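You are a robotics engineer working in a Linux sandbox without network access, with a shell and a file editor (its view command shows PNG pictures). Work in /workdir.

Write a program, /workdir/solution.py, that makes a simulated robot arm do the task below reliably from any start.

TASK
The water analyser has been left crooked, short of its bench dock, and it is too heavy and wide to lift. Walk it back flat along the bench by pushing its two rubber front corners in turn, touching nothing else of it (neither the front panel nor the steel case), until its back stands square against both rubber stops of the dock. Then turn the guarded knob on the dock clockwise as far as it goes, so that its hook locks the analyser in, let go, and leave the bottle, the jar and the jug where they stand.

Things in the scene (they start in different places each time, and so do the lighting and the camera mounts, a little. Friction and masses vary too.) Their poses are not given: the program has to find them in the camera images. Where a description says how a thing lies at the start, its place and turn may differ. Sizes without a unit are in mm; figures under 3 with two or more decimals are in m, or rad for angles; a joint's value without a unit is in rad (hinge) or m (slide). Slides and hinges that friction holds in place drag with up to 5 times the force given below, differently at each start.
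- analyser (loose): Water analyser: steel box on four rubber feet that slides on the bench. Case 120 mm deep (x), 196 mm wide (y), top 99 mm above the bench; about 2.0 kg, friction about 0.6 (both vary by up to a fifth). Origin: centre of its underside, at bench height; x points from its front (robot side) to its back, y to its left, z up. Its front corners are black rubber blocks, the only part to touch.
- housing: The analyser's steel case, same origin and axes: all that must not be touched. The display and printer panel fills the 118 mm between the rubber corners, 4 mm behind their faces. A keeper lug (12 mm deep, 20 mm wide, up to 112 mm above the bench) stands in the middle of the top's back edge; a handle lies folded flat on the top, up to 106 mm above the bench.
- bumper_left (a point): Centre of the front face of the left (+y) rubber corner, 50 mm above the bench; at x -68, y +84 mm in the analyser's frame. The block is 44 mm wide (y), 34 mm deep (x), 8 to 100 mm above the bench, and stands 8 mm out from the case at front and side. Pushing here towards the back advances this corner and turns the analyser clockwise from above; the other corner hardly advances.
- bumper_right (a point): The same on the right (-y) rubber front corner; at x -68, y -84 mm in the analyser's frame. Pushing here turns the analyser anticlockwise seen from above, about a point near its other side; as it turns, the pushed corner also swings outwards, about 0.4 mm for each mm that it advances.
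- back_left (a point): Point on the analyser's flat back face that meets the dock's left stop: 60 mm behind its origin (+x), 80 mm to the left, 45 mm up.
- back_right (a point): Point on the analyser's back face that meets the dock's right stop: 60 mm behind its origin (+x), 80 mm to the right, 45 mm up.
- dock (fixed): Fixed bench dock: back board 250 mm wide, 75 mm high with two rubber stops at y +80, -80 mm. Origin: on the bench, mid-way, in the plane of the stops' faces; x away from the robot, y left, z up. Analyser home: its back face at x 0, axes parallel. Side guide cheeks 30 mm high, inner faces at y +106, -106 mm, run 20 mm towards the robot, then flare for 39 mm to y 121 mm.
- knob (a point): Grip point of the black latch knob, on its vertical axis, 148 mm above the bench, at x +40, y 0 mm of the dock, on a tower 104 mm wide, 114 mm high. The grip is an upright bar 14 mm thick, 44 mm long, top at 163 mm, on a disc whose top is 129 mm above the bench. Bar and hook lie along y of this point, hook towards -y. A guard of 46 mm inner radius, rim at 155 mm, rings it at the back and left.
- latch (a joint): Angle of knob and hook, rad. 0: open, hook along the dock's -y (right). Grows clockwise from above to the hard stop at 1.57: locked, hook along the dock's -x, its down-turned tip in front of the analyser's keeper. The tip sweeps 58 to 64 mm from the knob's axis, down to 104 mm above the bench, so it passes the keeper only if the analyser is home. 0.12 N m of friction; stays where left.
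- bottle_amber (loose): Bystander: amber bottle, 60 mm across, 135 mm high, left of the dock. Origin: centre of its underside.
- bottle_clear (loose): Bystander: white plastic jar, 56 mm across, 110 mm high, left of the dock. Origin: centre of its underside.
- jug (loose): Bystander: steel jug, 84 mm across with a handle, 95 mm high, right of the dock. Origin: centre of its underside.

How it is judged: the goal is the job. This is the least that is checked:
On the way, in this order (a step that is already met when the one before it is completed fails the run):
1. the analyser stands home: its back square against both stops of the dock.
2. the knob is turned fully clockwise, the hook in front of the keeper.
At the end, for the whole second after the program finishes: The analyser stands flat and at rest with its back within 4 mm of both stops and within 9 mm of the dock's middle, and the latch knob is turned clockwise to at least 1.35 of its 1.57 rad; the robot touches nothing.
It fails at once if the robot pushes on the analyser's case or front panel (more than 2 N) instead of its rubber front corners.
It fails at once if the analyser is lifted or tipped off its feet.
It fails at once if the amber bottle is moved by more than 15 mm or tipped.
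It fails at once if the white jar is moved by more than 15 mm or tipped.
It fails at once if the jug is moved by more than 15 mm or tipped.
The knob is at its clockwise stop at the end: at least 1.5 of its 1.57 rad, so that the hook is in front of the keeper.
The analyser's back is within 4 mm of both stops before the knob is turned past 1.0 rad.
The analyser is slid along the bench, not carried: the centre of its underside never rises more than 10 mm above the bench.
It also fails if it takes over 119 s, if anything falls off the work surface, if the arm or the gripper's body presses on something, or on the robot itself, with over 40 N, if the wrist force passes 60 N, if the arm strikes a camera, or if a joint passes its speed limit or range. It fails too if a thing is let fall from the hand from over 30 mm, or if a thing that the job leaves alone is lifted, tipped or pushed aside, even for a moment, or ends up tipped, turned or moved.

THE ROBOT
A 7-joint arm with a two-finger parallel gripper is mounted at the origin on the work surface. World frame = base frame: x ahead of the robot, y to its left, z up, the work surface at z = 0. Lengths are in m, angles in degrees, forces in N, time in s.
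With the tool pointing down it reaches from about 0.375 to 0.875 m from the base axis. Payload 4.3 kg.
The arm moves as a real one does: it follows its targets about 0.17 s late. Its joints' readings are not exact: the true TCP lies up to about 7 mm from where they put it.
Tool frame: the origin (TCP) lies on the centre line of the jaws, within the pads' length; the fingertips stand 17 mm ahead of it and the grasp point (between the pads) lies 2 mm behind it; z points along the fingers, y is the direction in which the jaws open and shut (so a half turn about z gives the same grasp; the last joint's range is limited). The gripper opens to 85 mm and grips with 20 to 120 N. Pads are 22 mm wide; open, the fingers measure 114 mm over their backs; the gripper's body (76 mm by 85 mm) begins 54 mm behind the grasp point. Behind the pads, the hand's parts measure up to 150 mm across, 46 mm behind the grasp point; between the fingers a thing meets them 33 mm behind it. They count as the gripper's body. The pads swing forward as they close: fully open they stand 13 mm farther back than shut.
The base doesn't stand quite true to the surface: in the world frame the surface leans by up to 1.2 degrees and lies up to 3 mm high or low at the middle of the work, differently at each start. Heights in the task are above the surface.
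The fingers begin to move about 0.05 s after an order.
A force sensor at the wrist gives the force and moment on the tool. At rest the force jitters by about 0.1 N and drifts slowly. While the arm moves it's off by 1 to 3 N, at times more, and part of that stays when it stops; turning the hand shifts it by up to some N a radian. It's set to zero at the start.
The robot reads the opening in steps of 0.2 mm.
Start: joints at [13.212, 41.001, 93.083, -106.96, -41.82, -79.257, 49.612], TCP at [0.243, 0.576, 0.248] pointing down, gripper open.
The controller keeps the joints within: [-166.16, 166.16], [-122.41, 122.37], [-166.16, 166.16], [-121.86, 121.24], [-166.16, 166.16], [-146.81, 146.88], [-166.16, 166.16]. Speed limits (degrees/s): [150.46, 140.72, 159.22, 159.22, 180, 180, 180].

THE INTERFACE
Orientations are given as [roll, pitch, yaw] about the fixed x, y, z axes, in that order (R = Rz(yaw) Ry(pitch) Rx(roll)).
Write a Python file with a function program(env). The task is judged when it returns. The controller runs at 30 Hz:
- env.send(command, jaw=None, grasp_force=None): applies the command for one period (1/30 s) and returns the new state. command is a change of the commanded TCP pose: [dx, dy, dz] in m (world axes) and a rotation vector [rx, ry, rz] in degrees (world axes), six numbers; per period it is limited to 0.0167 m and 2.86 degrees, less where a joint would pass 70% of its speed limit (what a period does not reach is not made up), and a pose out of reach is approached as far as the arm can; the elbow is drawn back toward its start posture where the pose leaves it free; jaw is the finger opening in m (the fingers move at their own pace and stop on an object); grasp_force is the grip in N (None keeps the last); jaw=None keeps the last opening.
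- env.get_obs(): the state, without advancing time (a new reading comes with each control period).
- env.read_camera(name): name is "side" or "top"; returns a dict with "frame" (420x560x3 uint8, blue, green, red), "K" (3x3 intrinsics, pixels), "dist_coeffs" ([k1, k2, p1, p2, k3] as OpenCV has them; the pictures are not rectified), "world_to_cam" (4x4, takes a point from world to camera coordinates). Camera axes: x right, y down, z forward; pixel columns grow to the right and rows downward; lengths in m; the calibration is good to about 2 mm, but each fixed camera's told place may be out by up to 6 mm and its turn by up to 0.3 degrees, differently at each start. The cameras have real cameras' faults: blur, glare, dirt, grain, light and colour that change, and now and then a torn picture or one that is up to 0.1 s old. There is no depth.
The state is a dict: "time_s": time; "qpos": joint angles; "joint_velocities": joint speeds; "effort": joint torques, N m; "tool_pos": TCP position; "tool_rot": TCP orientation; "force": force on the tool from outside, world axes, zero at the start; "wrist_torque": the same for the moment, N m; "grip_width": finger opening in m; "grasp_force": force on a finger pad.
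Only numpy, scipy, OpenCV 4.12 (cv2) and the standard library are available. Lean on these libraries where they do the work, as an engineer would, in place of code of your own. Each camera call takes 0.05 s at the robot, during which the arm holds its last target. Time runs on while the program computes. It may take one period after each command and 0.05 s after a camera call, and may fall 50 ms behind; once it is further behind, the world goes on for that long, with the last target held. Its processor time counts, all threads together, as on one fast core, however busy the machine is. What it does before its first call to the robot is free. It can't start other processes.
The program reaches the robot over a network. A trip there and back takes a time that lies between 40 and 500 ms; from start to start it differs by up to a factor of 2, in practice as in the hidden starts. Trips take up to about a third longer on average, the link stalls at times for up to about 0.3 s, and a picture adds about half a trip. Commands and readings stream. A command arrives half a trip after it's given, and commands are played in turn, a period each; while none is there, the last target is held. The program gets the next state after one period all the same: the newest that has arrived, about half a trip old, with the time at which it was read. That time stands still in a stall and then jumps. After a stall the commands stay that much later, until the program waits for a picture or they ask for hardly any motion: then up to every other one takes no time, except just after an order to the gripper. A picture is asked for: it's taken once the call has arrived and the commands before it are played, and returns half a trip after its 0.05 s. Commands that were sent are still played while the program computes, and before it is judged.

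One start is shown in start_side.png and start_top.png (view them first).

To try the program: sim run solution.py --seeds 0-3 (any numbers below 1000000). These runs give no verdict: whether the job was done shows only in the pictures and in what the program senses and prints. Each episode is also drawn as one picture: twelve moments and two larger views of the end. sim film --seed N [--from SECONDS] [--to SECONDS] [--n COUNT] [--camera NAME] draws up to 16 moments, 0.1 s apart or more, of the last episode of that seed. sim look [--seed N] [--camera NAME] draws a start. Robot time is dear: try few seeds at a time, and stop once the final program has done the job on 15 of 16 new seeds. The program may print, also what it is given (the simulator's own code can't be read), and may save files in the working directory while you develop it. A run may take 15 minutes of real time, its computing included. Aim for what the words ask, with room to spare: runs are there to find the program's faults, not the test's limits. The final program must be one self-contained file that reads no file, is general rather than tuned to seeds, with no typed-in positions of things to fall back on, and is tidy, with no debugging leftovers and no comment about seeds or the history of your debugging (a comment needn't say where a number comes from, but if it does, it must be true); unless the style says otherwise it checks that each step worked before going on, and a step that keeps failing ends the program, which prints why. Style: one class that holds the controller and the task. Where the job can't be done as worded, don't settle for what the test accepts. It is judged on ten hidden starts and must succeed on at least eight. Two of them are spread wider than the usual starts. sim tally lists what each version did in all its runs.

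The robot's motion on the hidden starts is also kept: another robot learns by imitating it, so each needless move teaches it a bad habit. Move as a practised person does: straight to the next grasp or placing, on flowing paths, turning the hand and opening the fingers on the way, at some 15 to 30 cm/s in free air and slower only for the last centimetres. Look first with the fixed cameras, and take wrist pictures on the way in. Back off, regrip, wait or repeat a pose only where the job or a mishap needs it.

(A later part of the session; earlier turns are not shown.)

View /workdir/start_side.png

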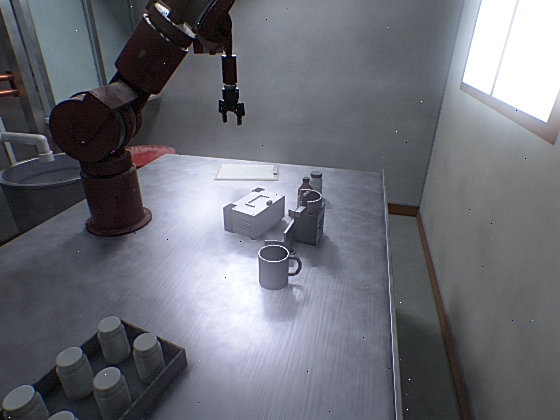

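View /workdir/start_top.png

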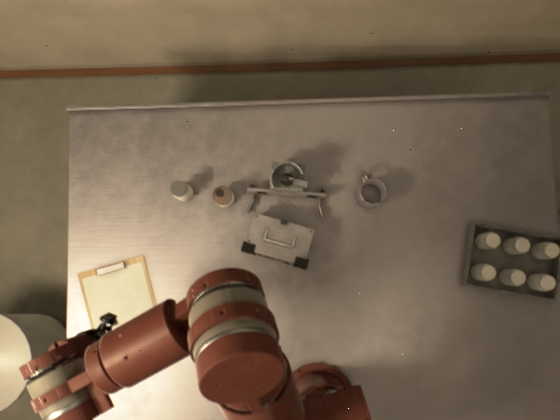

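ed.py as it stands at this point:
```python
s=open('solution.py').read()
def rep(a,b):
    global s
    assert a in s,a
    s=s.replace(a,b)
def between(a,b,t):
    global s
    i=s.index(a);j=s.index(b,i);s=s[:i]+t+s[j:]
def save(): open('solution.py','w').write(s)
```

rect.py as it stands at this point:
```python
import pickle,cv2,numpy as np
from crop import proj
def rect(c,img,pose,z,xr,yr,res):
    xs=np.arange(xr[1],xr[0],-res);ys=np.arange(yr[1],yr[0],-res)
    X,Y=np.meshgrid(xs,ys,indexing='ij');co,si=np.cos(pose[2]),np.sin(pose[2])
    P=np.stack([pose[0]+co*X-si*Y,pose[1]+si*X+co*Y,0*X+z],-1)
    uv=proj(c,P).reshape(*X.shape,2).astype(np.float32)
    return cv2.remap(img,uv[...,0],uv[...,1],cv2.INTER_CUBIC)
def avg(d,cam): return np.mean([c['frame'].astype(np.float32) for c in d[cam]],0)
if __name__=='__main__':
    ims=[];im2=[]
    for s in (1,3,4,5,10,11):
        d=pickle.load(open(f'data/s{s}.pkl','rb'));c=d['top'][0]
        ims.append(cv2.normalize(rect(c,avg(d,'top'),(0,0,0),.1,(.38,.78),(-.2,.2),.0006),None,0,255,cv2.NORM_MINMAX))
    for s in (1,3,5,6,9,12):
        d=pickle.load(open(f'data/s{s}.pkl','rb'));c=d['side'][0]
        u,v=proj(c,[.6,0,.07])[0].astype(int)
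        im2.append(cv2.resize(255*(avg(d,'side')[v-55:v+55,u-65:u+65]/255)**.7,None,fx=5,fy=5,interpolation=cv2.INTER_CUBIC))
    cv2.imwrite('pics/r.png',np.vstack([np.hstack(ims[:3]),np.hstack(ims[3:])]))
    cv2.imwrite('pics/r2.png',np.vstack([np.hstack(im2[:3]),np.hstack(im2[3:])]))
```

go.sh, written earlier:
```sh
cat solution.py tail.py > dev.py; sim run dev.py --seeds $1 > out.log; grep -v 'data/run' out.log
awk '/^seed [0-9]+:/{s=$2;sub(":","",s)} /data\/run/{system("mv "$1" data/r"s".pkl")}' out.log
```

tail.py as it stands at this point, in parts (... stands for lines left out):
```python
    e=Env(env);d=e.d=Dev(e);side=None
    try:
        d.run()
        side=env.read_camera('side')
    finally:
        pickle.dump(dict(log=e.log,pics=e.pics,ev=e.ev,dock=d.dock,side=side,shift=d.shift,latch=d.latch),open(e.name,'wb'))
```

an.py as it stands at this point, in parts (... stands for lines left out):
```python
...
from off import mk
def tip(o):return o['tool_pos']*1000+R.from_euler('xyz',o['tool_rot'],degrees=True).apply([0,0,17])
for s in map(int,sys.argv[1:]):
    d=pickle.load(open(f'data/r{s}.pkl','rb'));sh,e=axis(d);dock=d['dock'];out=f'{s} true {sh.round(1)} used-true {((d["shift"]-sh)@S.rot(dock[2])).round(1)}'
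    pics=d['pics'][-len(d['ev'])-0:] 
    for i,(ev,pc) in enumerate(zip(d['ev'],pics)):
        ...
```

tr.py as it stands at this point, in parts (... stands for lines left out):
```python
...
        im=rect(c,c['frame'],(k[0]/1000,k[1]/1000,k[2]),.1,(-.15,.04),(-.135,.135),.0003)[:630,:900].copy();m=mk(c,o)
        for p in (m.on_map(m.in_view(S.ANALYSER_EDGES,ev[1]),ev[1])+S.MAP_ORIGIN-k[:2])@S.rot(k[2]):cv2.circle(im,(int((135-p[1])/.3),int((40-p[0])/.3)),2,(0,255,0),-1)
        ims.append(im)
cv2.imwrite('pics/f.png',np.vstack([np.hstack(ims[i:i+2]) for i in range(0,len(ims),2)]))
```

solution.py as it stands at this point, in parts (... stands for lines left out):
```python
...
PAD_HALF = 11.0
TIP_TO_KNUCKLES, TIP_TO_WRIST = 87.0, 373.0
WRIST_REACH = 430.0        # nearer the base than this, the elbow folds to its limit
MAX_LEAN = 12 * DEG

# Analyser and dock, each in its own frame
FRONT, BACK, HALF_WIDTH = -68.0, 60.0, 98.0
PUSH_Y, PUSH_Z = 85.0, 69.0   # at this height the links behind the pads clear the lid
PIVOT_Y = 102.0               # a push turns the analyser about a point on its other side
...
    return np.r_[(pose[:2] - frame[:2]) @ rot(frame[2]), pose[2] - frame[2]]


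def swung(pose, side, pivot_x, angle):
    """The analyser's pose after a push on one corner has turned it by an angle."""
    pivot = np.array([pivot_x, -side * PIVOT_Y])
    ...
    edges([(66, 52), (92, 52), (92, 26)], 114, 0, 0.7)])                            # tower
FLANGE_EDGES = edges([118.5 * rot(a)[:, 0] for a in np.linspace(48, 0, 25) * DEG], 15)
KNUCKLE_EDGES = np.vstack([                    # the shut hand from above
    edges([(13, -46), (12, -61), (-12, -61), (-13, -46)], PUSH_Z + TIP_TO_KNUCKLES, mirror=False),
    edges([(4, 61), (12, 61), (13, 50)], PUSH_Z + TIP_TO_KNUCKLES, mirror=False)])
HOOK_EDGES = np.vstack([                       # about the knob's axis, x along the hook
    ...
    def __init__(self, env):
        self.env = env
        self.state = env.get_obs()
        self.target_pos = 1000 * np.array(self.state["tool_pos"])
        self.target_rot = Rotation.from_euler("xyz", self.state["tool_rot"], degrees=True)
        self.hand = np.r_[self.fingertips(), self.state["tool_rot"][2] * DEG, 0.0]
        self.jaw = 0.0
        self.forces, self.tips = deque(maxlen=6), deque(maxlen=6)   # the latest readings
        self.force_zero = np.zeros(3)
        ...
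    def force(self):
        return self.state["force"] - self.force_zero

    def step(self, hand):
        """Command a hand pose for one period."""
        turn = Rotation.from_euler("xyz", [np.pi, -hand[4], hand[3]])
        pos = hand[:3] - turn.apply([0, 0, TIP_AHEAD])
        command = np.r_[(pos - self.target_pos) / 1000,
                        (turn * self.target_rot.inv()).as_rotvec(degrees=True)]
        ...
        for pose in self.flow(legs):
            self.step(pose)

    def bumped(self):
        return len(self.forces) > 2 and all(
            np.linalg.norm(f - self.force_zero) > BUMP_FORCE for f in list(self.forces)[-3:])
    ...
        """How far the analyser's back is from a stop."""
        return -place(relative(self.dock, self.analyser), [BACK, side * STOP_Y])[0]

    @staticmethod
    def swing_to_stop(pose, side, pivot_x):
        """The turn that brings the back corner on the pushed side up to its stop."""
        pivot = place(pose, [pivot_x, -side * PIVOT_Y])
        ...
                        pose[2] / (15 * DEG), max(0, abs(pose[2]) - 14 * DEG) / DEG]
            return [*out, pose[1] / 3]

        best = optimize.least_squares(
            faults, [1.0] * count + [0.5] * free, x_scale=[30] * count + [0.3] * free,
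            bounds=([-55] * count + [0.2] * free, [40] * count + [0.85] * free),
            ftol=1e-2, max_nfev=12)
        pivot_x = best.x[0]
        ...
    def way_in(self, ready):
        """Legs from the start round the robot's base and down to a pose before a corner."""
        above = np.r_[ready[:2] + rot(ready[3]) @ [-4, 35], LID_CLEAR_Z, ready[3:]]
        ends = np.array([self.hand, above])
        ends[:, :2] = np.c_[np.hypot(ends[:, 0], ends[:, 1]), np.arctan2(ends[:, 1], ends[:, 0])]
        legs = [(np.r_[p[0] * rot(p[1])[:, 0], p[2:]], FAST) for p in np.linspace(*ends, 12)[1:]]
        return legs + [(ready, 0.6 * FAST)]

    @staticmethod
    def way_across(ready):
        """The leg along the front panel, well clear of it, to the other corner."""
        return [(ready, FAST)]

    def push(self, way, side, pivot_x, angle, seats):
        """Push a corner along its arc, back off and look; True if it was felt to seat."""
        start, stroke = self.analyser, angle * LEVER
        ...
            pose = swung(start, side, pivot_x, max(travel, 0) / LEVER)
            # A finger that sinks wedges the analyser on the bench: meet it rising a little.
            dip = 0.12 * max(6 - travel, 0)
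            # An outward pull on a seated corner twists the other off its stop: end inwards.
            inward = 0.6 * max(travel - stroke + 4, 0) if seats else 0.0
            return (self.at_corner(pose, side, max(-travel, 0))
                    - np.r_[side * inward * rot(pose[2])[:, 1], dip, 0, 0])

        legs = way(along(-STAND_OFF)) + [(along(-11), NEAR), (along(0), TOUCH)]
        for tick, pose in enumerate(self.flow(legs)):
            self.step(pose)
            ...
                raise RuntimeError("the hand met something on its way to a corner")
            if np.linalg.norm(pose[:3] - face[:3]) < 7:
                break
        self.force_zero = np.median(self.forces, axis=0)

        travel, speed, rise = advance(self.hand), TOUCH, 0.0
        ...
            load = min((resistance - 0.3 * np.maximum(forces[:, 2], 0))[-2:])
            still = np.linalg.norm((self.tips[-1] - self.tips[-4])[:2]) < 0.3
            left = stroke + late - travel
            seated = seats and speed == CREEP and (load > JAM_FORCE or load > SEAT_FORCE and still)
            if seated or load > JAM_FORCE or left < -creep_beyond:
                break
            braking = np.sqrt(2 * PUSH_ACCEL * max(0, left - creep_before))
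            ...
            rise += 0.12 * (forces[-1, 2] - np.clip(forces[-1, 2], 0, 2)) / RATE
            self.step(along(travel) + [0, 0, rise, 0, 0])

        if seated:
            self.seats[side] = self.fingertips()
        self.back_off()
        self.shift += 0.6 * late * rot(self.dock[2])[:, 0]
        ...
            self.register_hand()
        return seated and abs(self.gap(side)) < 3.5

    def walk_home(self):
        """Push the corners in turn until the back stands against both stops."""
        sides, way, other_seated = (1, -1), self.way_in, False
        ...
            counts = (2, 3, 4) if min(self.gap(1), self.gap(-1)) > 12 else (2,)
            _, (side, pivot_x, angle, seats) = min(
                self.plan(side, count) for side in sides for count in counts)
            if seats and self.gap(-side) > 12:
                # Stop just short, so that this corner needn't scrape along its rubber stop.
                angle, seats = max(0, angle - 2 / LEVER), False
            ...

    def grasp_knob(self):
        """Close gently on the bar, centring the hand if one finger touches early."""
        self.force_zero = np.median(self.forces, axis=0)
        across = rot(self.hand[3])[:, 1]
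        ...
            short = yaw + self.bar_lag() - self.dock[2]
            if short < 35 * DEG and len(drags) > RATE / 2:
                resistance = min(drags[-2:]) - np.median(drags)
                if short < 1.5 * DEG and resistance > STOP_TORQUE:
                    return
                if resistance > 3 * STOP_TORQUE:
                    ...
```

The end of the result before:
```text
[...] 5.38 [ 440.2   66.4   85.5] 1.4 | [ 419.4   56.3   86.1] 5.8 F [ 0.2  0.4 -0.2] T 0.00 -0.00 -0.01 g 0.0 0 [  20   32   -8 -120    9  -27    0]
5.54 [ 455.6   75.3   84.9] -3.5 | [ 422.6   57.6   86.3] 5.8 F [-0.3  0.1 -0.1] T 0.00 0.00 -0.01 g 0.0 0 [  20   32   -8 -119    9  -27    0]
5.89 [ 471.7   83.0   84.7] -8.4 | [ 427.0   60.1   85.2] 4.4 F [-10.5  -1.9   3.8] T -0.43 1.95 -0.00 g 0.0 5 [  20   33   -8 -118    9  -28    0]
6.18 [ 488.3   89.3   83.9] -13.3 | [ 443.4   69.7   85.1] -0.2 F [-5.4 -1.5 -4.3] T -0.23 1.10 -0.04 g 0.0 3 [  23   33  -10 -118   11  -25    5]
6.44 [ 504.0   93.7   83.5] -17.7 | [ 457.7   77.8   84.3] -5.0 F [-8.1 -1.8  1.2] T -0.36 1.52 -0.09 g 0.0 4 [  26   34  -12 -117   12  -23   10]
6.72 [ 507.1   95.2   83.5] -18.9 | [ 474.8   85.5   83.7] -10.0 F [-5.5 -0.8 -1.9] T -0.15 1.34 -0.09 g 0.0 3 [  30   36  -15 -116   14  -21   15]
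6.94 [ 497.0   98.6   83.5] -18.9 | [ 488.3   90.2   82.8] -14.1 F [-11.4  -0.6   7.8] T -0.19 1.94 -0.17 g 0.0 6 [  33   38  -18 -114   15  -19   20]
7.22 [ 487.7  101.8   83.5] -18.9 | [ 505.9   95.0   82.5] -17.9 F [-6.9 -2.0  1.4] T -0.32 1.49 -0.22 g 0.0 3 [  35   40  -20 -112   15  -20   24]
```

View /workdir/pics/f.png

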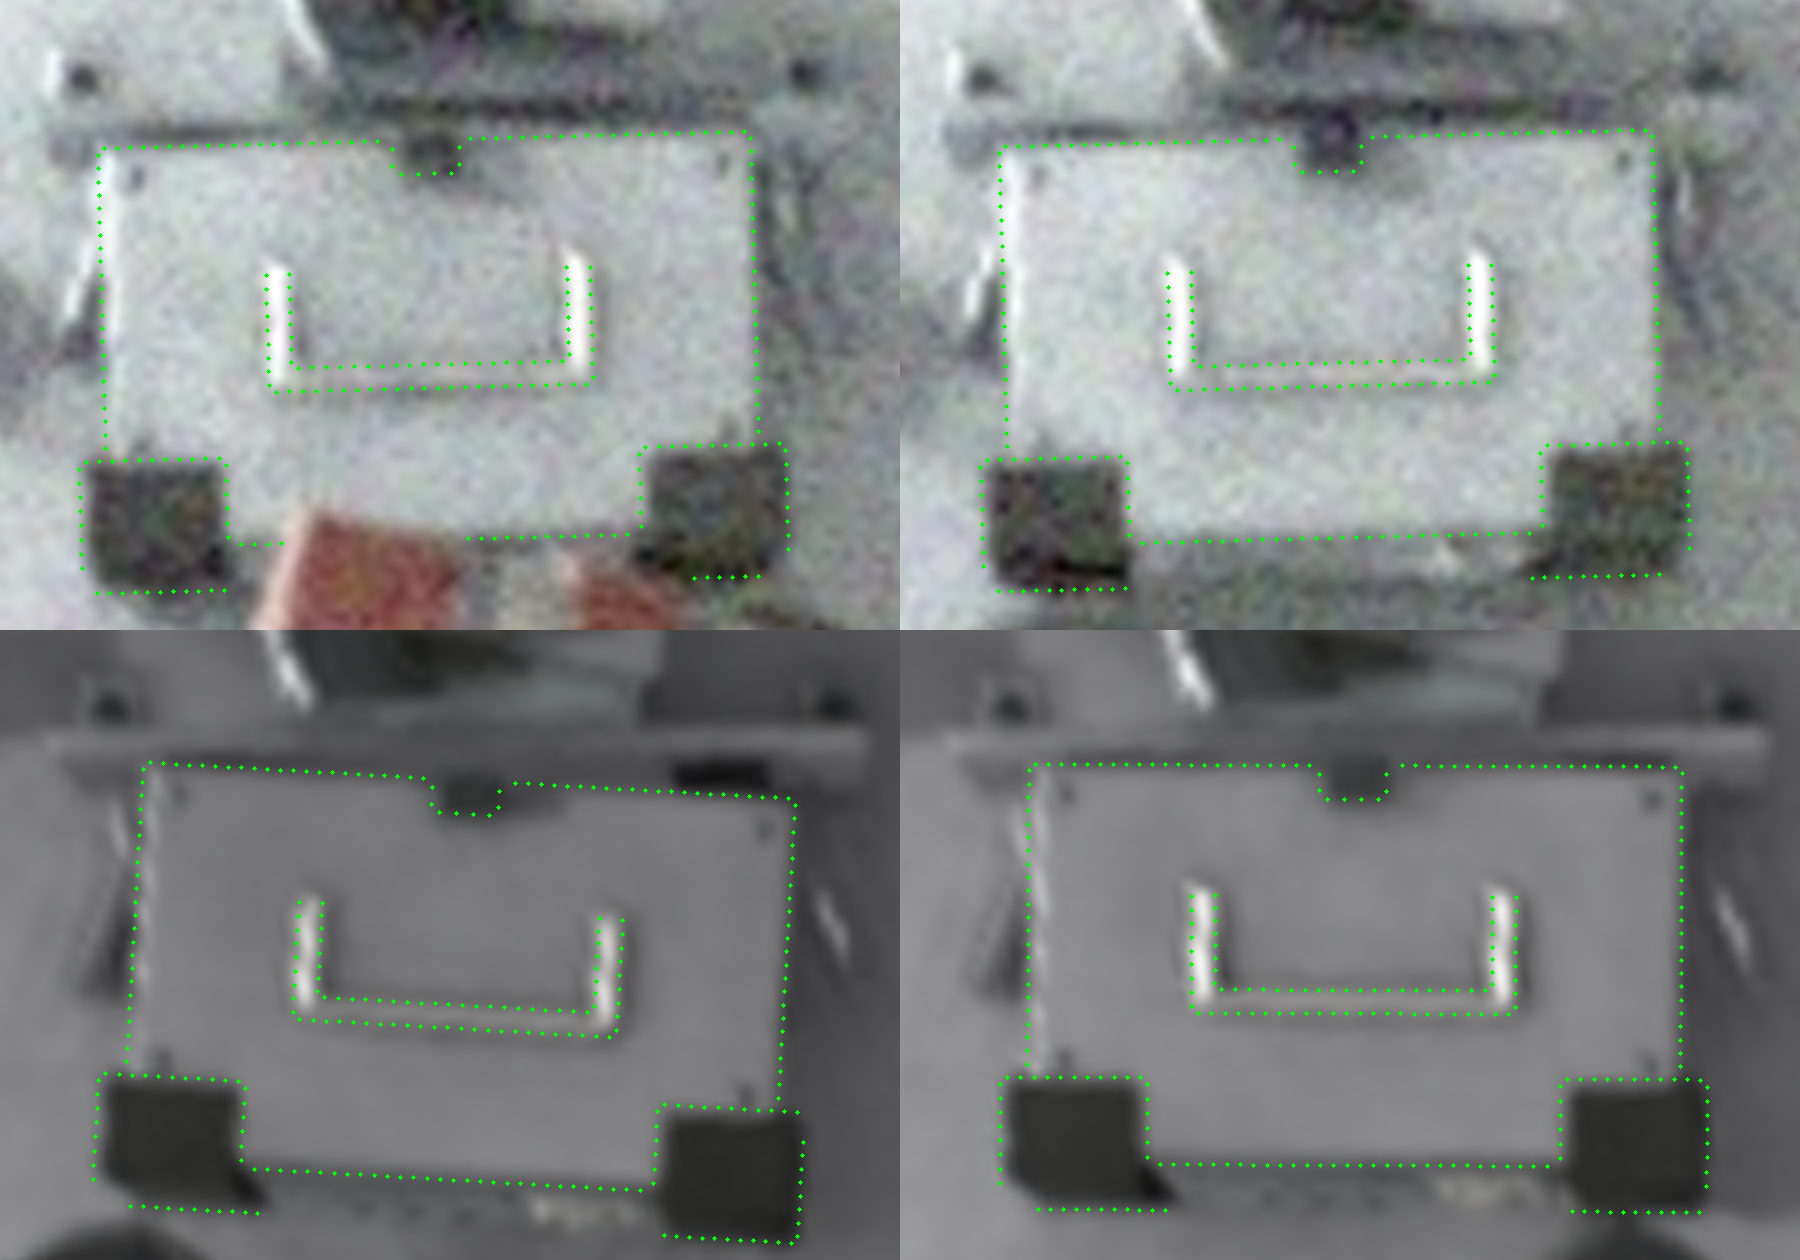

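```bash
cd /workdir; python3 - <<'E'
from ed import *
rep("MAX_LEAN = 12 * DEG\n","MAX_LEAN = 12 * DEG\nSHOULDER = np.array([0.0, 0.0, 365.0])\nFOLD_SPEED = 92.0          # wrist towards shoulder; faster, the joints reach their speed limit\n")
rep("(12, -61), (-12, -61)","(12, -60), (-12, -60)")
rep('''        self.target_pos = 1000 * np.array(self.state["tool_pos"])
        self.target_rot = Rotation.from_euler("xyz", self.state["tool_rot"], degrees=True)
        self.hand = np.r_[self.fingertips(), self.state["tool_rot"][2] * DEG, 0.0]
''','''        self.hand = self.target_pos = self.target_rot = None
        self.adopt_pose()
''')
rep("    def step(self, hand):",'''    def adopt_pose(self):
        """Take the resting arm's pose as the one commanded."""
        _, pitch, yaw = np.radians(self.state["tool_rot"])
        self.target_pos = 1000 * np.array(self.state["tool_pos"])
        self.target_rot = Rotation.from_euler("xyz", self.state["tool_rot"], degrees=True)
        self.hand = np.r_[self.fingertips(), yaw, -pitch]

    def step(self, hand):''')
rep("    def bumped(self):",'''    def strayed(self, poses):
        """How far the hand is from a path; the controller drops motion that it can't make."""
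        now = np.r_[self.fingertips(), self.state["tool_rot"][2] * DEG]
        return np.linalg.norm((np.array(poses)[:, :4] - now) * [1, 1, 1, 150], axis=1).min()

    def bumped(self):''')
between("        ends = np.array([self.hand, above])","    @staticmethod\n    def way_across",'''        ends = np.array([self.hand, above])
        ends[:, :2] = np.c_[np.hypot(ends[:, 0], ends[:, 1]), np.arctan2(ends[:, 1], ends[:, 0])]
        arc = np.array([np.r_[p[0] * rot(p[1])[:, 0], p[2:]] for p in np.linspace(*ends, 12)])
        reach = [np.linalg.norm(p[:3] - attitude(p).apply([0, 0, TIP_TO_WRIST]) - SHOULDER)
                 for p in arc]
        length = np.linalg.norm(np.diff(arc[:, :3], axis=0), axis=1).sum()
        speed = min(FAST, FOLD_SPEED * length / np.ptp(reach))
        return [(pose, speed) for pose in arc[1:]] + [(ready, 0.6 * FAST)]

''')
rep("def swung(",'''def attitude(hand):
    return Rotation.from_euler("xyz", [np.pi, -hand[4], hand[3]])


def swung(''')
rep('''        turn = Rotation.from_euler("xyz", [np.pi, -hand[4], hand[3]])
        pos''','''        turn = attitude(hand)
        pos''')
rep("    def push(self, way",'''    def approach(self, way, along):
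        """Come up to a corner along a push's path, and return still moving, just short of it."""
        face = along(0)
        for _ in range(3):
            poses = self.flow(way(along(-STAND_OFF)) + [(along(-11), NEAR), (face, TOUCH)])
            for tick, pose in enumerate(poses):
                self.step(pose)
                if tick > RATE / 2 and self.bumped():
                    self.back_off()
                    raise RuntimeError("the hand met something on its way to a corner")
                if np.linalg.norm(pose[:3] - face[:3]) < 7:
                    break
            if self.strayed(poses) < 10:
                return
            for _ in range(RATE):
                self.step(self.hand)
            self.adopt_pose()
            way = self.way_across
        raise RuntimeError("the arm can't reach the analyser's corner")

    def push(self, way''')
between("        legs = way(along","        self.force_zero = np.median","        self.approach(way, along)\n")
rep('''twists the other off its stop: end inwards.
            inward = 0.6 * max(travel - stroke + 4, 0) if seats else 0.0''','''twists the other off its stop: end straight.
            inward = (0.15 + (pivot_x - FRONT) / LEVER) * max(travel - stroke + 1, 0) * seats''')
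rep('''            seated = seats and speed == CREEP and (load > JAM_FORCE or load > SEAT_FORCE and still)
''','''            due = advance(self.tips[-1]) > advance(along(stroke)) + late - 1.5
            enough = SEAT_FORCE if still and due else JAM_FORCE - 4 if still else JAM_FORCE
            seated = seats and speed == CREEP and load > enough
''')
between("        if seated:\n            self.seats","    def walk_home",'''        # A firm stop with a gap still seen may be a wedge: believe it only the second time.
        tolerance = 3.5 if side in self.seats else 2.0
        if seated:
            self.seats[side] = self.fingertips()
        self.back_off()
        self.shift += 0.6 * late * rot(self.dock[2])[:, 0]
        pushed = np.clip(travel - late, 0, stroke) if touched else 0.0
        self.track(swung(start, side, pivot_x, pushed / LEVER))
        if side > 0 and not self.hand_registered:      # on the right the wrist hides the hand
            self.register_hand()
        return seated and self.gap(side) < tolerance

''')
rep("if seats and self.gap(-side) > 12:","if seats and self.gap(-side) > 16:")
rep("            bounds=([-55] * count + [0.2] * free, [40] * count + [0.85] * free),","            bounds=(foremost + [0.2] * free, [40] * count + [0.85] * free),")
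rep("        best = optimize.least_squares(","        # About a pivot far forward, a corner that is on its rubber stop drags and wedges.\n        foremost = [-55 if self.gap(-side) > 3 else 0] + [-55] * free + [-10]\n        best = optimize.least_squares(")
rep("if short < 1.5 * DEG and","if short < 0 and")
save()
t=open('tail.py').read()
t=t.replace("        side=env.read_camera('side')\n","""        print('end t%.1f'%d.state['time_s'])
        if d.hand[2]>200:
            e.phase='check';d.move([(np.r_[500,420,260,1.,0],280)]);d.track(d.analyser);side=e.pics.pop()[0]
            print('CHECK gaps %.1f %.1f'%(d.gap(1),d.gap(-1)),relative(d.dock,d.analyser)*D3)
""")
open('tail.py','w').write(t)
E
sh go.sh 7-7 | grep -v drawn; sh go.sh 9-9 | grep -v drawn; sh go.sh 11-16 | grep -v drawn;  python3 an.py 7 9 11 12 13 14 15 16
cat > fin.py <<'E'
import pickle,sys,numpy as np,cv2
from rect import rect
ims=[]
for s in map(int,sys.argv[1:]):
    d=pickle.load(open(f'data/r{s}.pkl','rb'));k=d['dock'];c=d['side']
    if c is None: continue
    im=cv2.normalize(rect(c,c['frame'],(k[0]/1000,k[1]/1000,k[2]),.124,(-.15,.1),(-.125,.125),.0005)[:500,:500],None,0,255,cv2.NORM_MINMAX);im[::6,250]=(0,255,0);cv2.putText(im,str(s),(5,25),0,.8,(0,255,0));ims.append(im)
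ims+=[0*im]*(-len(ims)%4)
cv2.imwrite('pics/f.png',np.vstack([np.hstack(ims[i:i+4]) for i in range(0,len(ims),4)]))
E
python3 fin.py 7 9 11 12 13 14 15 16
```

View /workdir/pics/f.png

```text
seed 7: ran (32.63 s, 0.87 s of it while the program computed)
  peaks (forces smoothed over 0.04 s; joint_speed as a share of its limit): {'wrist_N': 47.29, 'joint_speed': 0.55}
  printed:
    t 1.2 dock [654.5 176.   -4.2] rel [-136.7   11.    11.1] latch 0.04 base [-1.9  5.6]
    t7.5 side+1 px -28 ang 21.0 seat0 firm0 rel [-100.     2.7   -9. ] err [-0.8  1.4  0.8] m1.55 gaps 28.3 53.3 shift [-0.7  1.7] Fmax [-20.9   4.8  19.7] Fzmin -3.6 knuckle -3.7 m2.2
    t11.2 side-1 px  18 ang 15.4 seat0 firm0 rel [-72.6  -1.5   5.4] err [ 0.3  1.2 -1.1] m1.45 gaps 20.4 5.3 shift [-0.6  1.7] Fmax [-16.8   2.5  15.7] Fzmin -5.0 
    t16.5 side+1 px   6 ang  6.3 seat1 firm1 rel [-62.5   1.2  -1.8] err [-1.1  1.6 -0.9] m1.50 gaps 0.1 5.0 shift [0.8 1.6] Fmax [-41.5  -0.6  24.6] Fzmin -5.0 
    t20.2 side-1 px   5 ang  1.6 seat1 firm1 rel [-60.6   0.3  -0.1] err [-0.9 -0.7  0.1] m1.40 gaps 0.4 0.7 shift [-0.1  1.7] Fmax [-20.6   5.4  18. ] Fzmin -1.8 
    t23.4 grasp None 0.023214 [-0.5  0.1 -0.4]
    t28.0 turned None yaw-dock -3.4 Tz 0.71 [  4.9   0.7 -10.9] axis err [ 0.7 -3.7]
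       turn Fmax 25 drag 0.23 width 16.5
    The analyser is home and the latch is at its stop.
    end t29.0
    CHECK gaps 1.4 0.8 [-61.1   0.1   0.2]
1 run
seed 9: ran (30.75 s, 0.88 s of it while the program computed)
  peaks (forces smoothed over 0.04 s; joint_speed as a share of its limit): {'wrist_N': 29.45, 'joint_speed': 0.53}
  printed:
    t 1.2083 dock [670.5  30.4   4.5] rel [-123.     9.5   14.7] latch 0.04 base [-6.  -2.1]
    t8.1 side+1 px -16 ang 25.0 seat0 firm0 rel [-76.3  12.1  -8.1] err [0.8 8.1 2.2] m1.42 gaps 5.6 28.2 shift [-8.  -5.3] Fmax [-10.7  -3.8   0.5] Fzmin -6.4 knuckle -3.1 m1.9
    t12.8 side-1 px  40 ang  8.8 seat1 firm1 rel [-61.9   5.5   1.7] err [-0.7  0.5  1.1] m1.44 gaps 4.3 -0.5 shift [-8.9 -5.4] Fmax [-24.8  -4.4   6.7] Fzmin -6.9 
    t17.8 side+1 px   0 ang  1.4 seat1 firm1 rel [-59.7   4.8   0.3] err [-0.2 -0.7 -0.1] m1.45 gaps 0.0 -0.7 shift [-7.7 -5.3] Fmax [-26.3  10.2  10.1] Fzmin -6.0 
    t21.1 grasp None 0.023214 [-0.4  0.  -0.4]
    t25.6 turned None yaw-dock -3.2 Tz 0.62 [ 1.9  2.2 -7.6] axis err [-0.9  1.7]
       turn Fmax 18 drag 0.15 width 16.5
    The analyser is home and the latch is at its stop.
    end t26.6
    CHECK gaps 0.2 -1.0 [-59.6   5.2   0.4]
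1 run
seed 11: ran (32.47 s, 0.96 s of it while the program computed)
  peaks (forces smoothed over 0.04 s; joint_speed as a share of its limit): {'wrist_N': 35.45, 'joint_speed': 0.49}
  printed:
    t 0.975 dock [639.2 -34.8  -7.9] rel [-139.9   11.1  -12.4] latch 0.24 base [8.4 5.8]
    t7.8 side-1 px  21 ang 18.9 seat0 firm0 rel [-106.4    5.3    6.9] err [0.7 2.7 0.4] m0.90 gaps 56.4 37.2 shift [8.2 5.8] Fmax [-22.2   5.8  20.9] Fzmin -4.6 
    t11.4 side+1 px  -2 ang 16.4 seat0 firm0 rel [-79.9   3.8  -9.5] err [-2.4 -0.7 -0. ] m1.27 gaps 7.4 33.9 shift [6.7 0.1] Fmax [-19.1   2.5  18.6] Fzmin -3.8 knuckle -5.6 m1.7
    t15.1 side-1 px  11 ang 10.4 seat1 firm1 rel [-60.3   2.2   0.4] err [ 1.3  1.9 -0.5] m1.15 gaps 0.8 -0.3 shift [6.6 0.1] Fmax [-27.2  10.   22.4] Fzmin -4.8 
    t20.0 side+1 px   0 ang  0.3 seat1 firm1 rel [-60.1   2.2   0.2] err [-0.3 -0.   0.1] m1.22 gaps 0.4 -0.1 shift [ 8.5 -0.1] Fmax [-35.8   0.7  -1. ] Fzmin -2.9 
    t23.2 grasp None 0.021942 [-0.3 -0.2 -0. ]
    t27.4 turned None yaw-dock -3.6 Tz 0.68 [  1.4  -1.6 -11.1] axis err [-1.  -1.5]
       turn Fmax 11 drag 0.22 width 16.5
    The analyser is home and the latch is at its stop.
    end t28.4
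    CHECK gaps 1.4 -0.1 [-60.6   2.3   0.5]
seed 12: ran (30.55 s, 0.91 s of it while the program computed)
  peaks (forces smoothed over 0.04 s; joint_speed as a share of its limit): {'wrist_N': 48.0, 'joint_speed': 0.49}
  printed:
    t 1.4333 dock [643.1 139.6  -5.8] rel [-134.3   -6.4  -12.9] latch 0.16 base [-1.6 -5.7]
    t8.7 side-1 px   0 ang 27.9 seat0 firm0 rel [-84.9  -6.5  14.7] err [ 0.  -1.  -0.2] m1.53 gaps 47.1 6.5 shift [-1.9 -5.6] Fmax [-37.1   6.5  36.7] Fzmin -6.1 
    t13.4 side+1 px   9 ang 14.5 seat1 firm1 rel [-60.7  -1.3  -0.4] err [-1.1 -0.3 -0.6] m1.51 gaps 0.1 1.3 shift [-1.6 -6.6] Fmax [-34.8  -4.2  34.7] Fzmin -7.6 knuckle -0.9 m1.6
    t17.9 side-1 px   0 ang  0.4 seat1 firm1 rel [-59.6  -1.1   0.6] err [0.4 0.1 0.6] m1.41 gaps 0.4 -1.2 shift [-1.7 -6.6] Fmax [-39.3   4.1  -4.8] Fzmin -7.7 
    t21.1 grasp None 0.024009 [-0.7 -0.2 -0.4]
    t25.7 turned None yaw-dock -3.9 Tz 0.91 [  4.4   0.6 -13.5] axis err [-3.4  0.3]
       turn Fmax 38 drag 0.54 width 16.5
    The analyser is home and the latch is at its stop.
    end t26.8
    CHECK gaps 0.9 -1.2 [-59.9  -1.5   0.8]
seed 13: ran (30.23 s, 0.88 s of it while the program computed)
  peaks (forces smoothed over 0.04 s; joint_speed as a share of its limit): {'wrist_N': 39.71, 'joint_speed': 0.49}
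  printed:
    t 1.0083 dock [664.5 129.6  -4.3] rel [-142.6   10.7  -16.6] latch 0.04 base [-4.9 -2.6]
    t8.1 side-1 px  27 ang 32.2 seat0 firm0 rel [-87.1  -4.7  15.1] err [-0.9  0.3 -0.5] m1.39 gaps 50.0 8.3 shift [-5.4 -2.5] Fmax [-22.1   6.2  21.7] Fzmin -6.6 
    t12.6 side+1 px  -0 ang 15.2 seat1 firm1 rel [-60.3  -1.8   0.1] err [-0.1 -0.6  0.3] m1.44 gaps 0.5 0.1 shift [-6.1 -4. ] Fmax [-29.   -7.4  30.4] Fzmin -5.8 knuckle -1.6 m1.7
    t17.0 side-1 px   0 ang  0.0 seat1 firm1 rel [-59.9  -1.8   0.4] err [ 0.4 -0.1  0.3] m1.44 gaps 0.5 -0.7 shift [-6.3 -4. ] Fmax [-26.1   5.4  29.8] Fzmin -3.4 
    t20.2 grasp None 0.022418999999999998 [-0.4 -0.5 -0.8]
    t25.5 turned None yaw-dock -4.1 Tz 0.84 [-2.2 -4.1 -7.7] axis err [ 2.6 -1.5]
       turn Fmax 35 drag 0.38 width 16.5
    The analyser is home and the latch is at its stop.
    end t26.5
    CHECK gaps 0.4 -0.3 [-60.   -2.    0.2]
seed 14: ran (29.77 s, 0.9 s of it while the program computed)
  peaks (forces smoothed over 0.04 s; joint_speed as a share of its limit): {'wrist_N': 34.5, 'joint_speed': 0.52}
  printed:
    t 1.05 dock [645.2  18.4   6.4] rel [-126.1    1.2    7.6] latch 0.12 base [ 2.5 -1.8]
    t7.8 side+1 px  17 ang 22.8 seat0 firm0 rel [-93.9   7.1 -15.4] err [-8.5 -0.5 -0.3] m1.39 gaps 14.7 57.3 shift [ 0.8 -7.5] Fmax [-24.7  -5.6  21.5] Fzmin -5.9 knuckle -5.6 m1.7
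    t12.3 side-1 px  11 ang 17.5 seat1 firm1 rel [-63.8  -0.1   2.1] err [-0.3 -0.2  0.1] m1.39 gaps 6.8 0.9 shift [ 0.7 -7.5] Fmax [-22.7  -0.5  14.5] Fzmin -6.4 
    t17.0 side+1 px   0 ang  2.1 seat1 firm1 rel [-60.   -0.2   0.2] err [ 0.  -0.1  0.2] m1.45 gaps 0.3 -0.3 shift [ 2.  -7.4] Fmax [-28.6   8.8   8.9] Fzmin -2.7 
    t20.3 grasp None 0.021464999999999998 [-0.1  0.2 -0.3]
    t24.7 turned None yaw-dock -3.2 Tz 0.63 [  1.   -0.8 -10.9] axis err [-1.5  0.9]
       turn Fmax 11 drag 0.20 width 16.5
    The analyser is home and the latch is at its stop.
    end t25.8
    CHECK gaps 1.0 -0.3 [-60.4  -0.2   0.5]
seed 15: ran (31.57 s, 0.93 s of it while the program computed)
  peaks (forces smoothed over 0.04 s; joint_speed as a share of its limit): {'wrist_N': 34.52, 'joint_speed': 0.51}
  printed:
    t 0.9917 dock [642.2 162.2  -8.4] rel [-128.    -9.2   -4.5] latch 0.06 base [ 2.7 -2.9]
    t7.3 side-1 px -23 ang 15.3 seat0 firm0 rel [-96.9  -6.1   8.7] err [ 3.3 -5.2 -2.1] m1.43 gaps 49.8 25.5 shift [ 1.9 -2.8] Fmax [-15.6   4.   10.4] Fzmin -5.9 
    t10.9 side+1 px  31 ang 14.4 seat0 firm0 rel [-76.6   0.9  -8.1] err [-4.9 -2.  -2.4] m1.54 gaps 5.9 28.4 shift [ 1.8 -7.4] Fmax [-19.2  -1.3  19.8] Fzmin -4.2 knuckle -4.5 m1.8
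    t15.3 side-1 px  -7 ang  8.7 seat1 firm1 rel [-60.1   2.7   0.6] err [ 1.   1.9 -0. ] m1.42 gaps 1.0 -0.8 shift [ 1.4 -7.4] Fmax [-30.1  13.   13.8] Fzmin -5.7 
    t19.4 side+1 px   0 ang  0.3 seat1 firm1 rel [-60.    2.7   0.8] err [-0.5 -0.   0.5] m1.40 gaps 1.1 -1.1 shift [ 2.9 -7.6] Fmax [-30.1  -1.9  14.2] Fzmin -1.2 
    t22.7 grasp None 0.021306 [-0.4 -0.1 -0. ]
    t27.1 turned None yaw-dock -2.8 Tz 0.62 [  0.9  -2.5 -10. ] axis err [-3.5 -0.3]
       turn Fmax 25 drag 0.15 width 16.5
    The analyser is home and the latch is at its stop.
    end t28.1
    CHECK gaps 2.1 -2.8 [-59.6   3.    1.8]
seed 16: ran (32.24 s, 0.88 s of it while the program computed)
  peaks (forces smoothed over 0.04 s; joint_speed as a share of its limit): {'wrist_N': 40.9, 'joint_speed': 0.52}
  printed:
    t 1.375 dock [ 635.7 -105.9   -2.5] rel [-125.7  -11.8   12. ] latch 0.20 base [4.2 6. ]
    t8.6 side+1 px  36 ang 24.7 seat0 firm0 rel [-91.2   3.6 -15.3] err [-9.  -1.7 -2.7] m1.50 gaps 12.2 54.5 shift [2.  2.7] Fmax [-12.4  -6.8  11.1] Fzmin -4.8 knuckle -3.3 m1.4
    t14.1 side-1 px  -4 ang 16.5 seat1 firm1 rel [-61.1  -1.3   1. ] err [ 0.9 -2.3 -0.2] m1.28 gaps 2.4 -0.2 shift [1.2 2.8] Fmax [-22.    1.4  17.1] Fzmin -5.3 
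    t19.2 side+1 px   4 ang  0.8 seat1 firm1 rel [-59.1  -1.6   0.1] err [ 0.6 -0.4 -0.1] m1.42 gaps -0.8 -1.0 shift [2.1 2.7] Fmax [-34.2  11.1  23.2] Fzmin -1.0 
    t22.4 grasp None 0.024009 [-0.4 -0.3 -0.2]
    t26.7 turned None yaw-dock -3.2 Tz 0.78 [ 0.1 -0.6 -9.3] axis err [-1.6  2.5]
       turn Fmax 16 drag 0.35 width 16.5
    The analyser is home and the latch is at its stop.
    end t27.7
    CHECK gaps -0.6 -0.8 [-59.3  -1.5   0.1]
6 run
7 true [-2.8 -1.5] used-true [2.5 3.3] | s+1 kn 3.5 v2 | s-1 | s+1 seatx 5.7 kn 0.9 v0 | s-1 seatx 2.6
9 true [-7.8 -3.7] used-true [ 0.  -1.6] | s+1 kn -1.6 v0 | s-1 seatx 1.0 | s+1 seatx 1.9 kn -1.1 v1
11 true [ 5.7 -1.4] used-true [2.7 1.6] | s-1 | s+1 kn 1.7 v1 | s-1 seatx 2.1 | s+1 seatx 4.7 kn -1.2 v1
12 true [-4.3 -5.8] used-true [ 2.7 -0.5] | s-1 | s+1 seatx 4.9 kn -0.5 v1 | s-1 seatx 4.2
13 true [-6.7 -5.8] used-true [0.3 1.8] | s-1 | s+1 seatx 2.5 kn 1.8 v1 | s-1 seatx 1.4
14 true [ 0.1 -6.7] used-true [ 1.8 -0.8] | s+1 kn -0.7 v0 | s-1 seatx 1.3 | s+1 seatx 3.7 kn -2.0 v1
15 true [ 0.2 -7.3] used-true [2.7 0.1] | s-1 | s+1 kn 0.3 v5 | s-1 seatx 3.8 | s+1 seatx 3.4 kn 0.6 v1
16 true [1.9 4.8] used-true [ 0.3 -2. ] | s+1 kn -1.9 v0 | s-1 seatx 0.7 | s+1 seatx 2.7 kn -3.1 v0
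```

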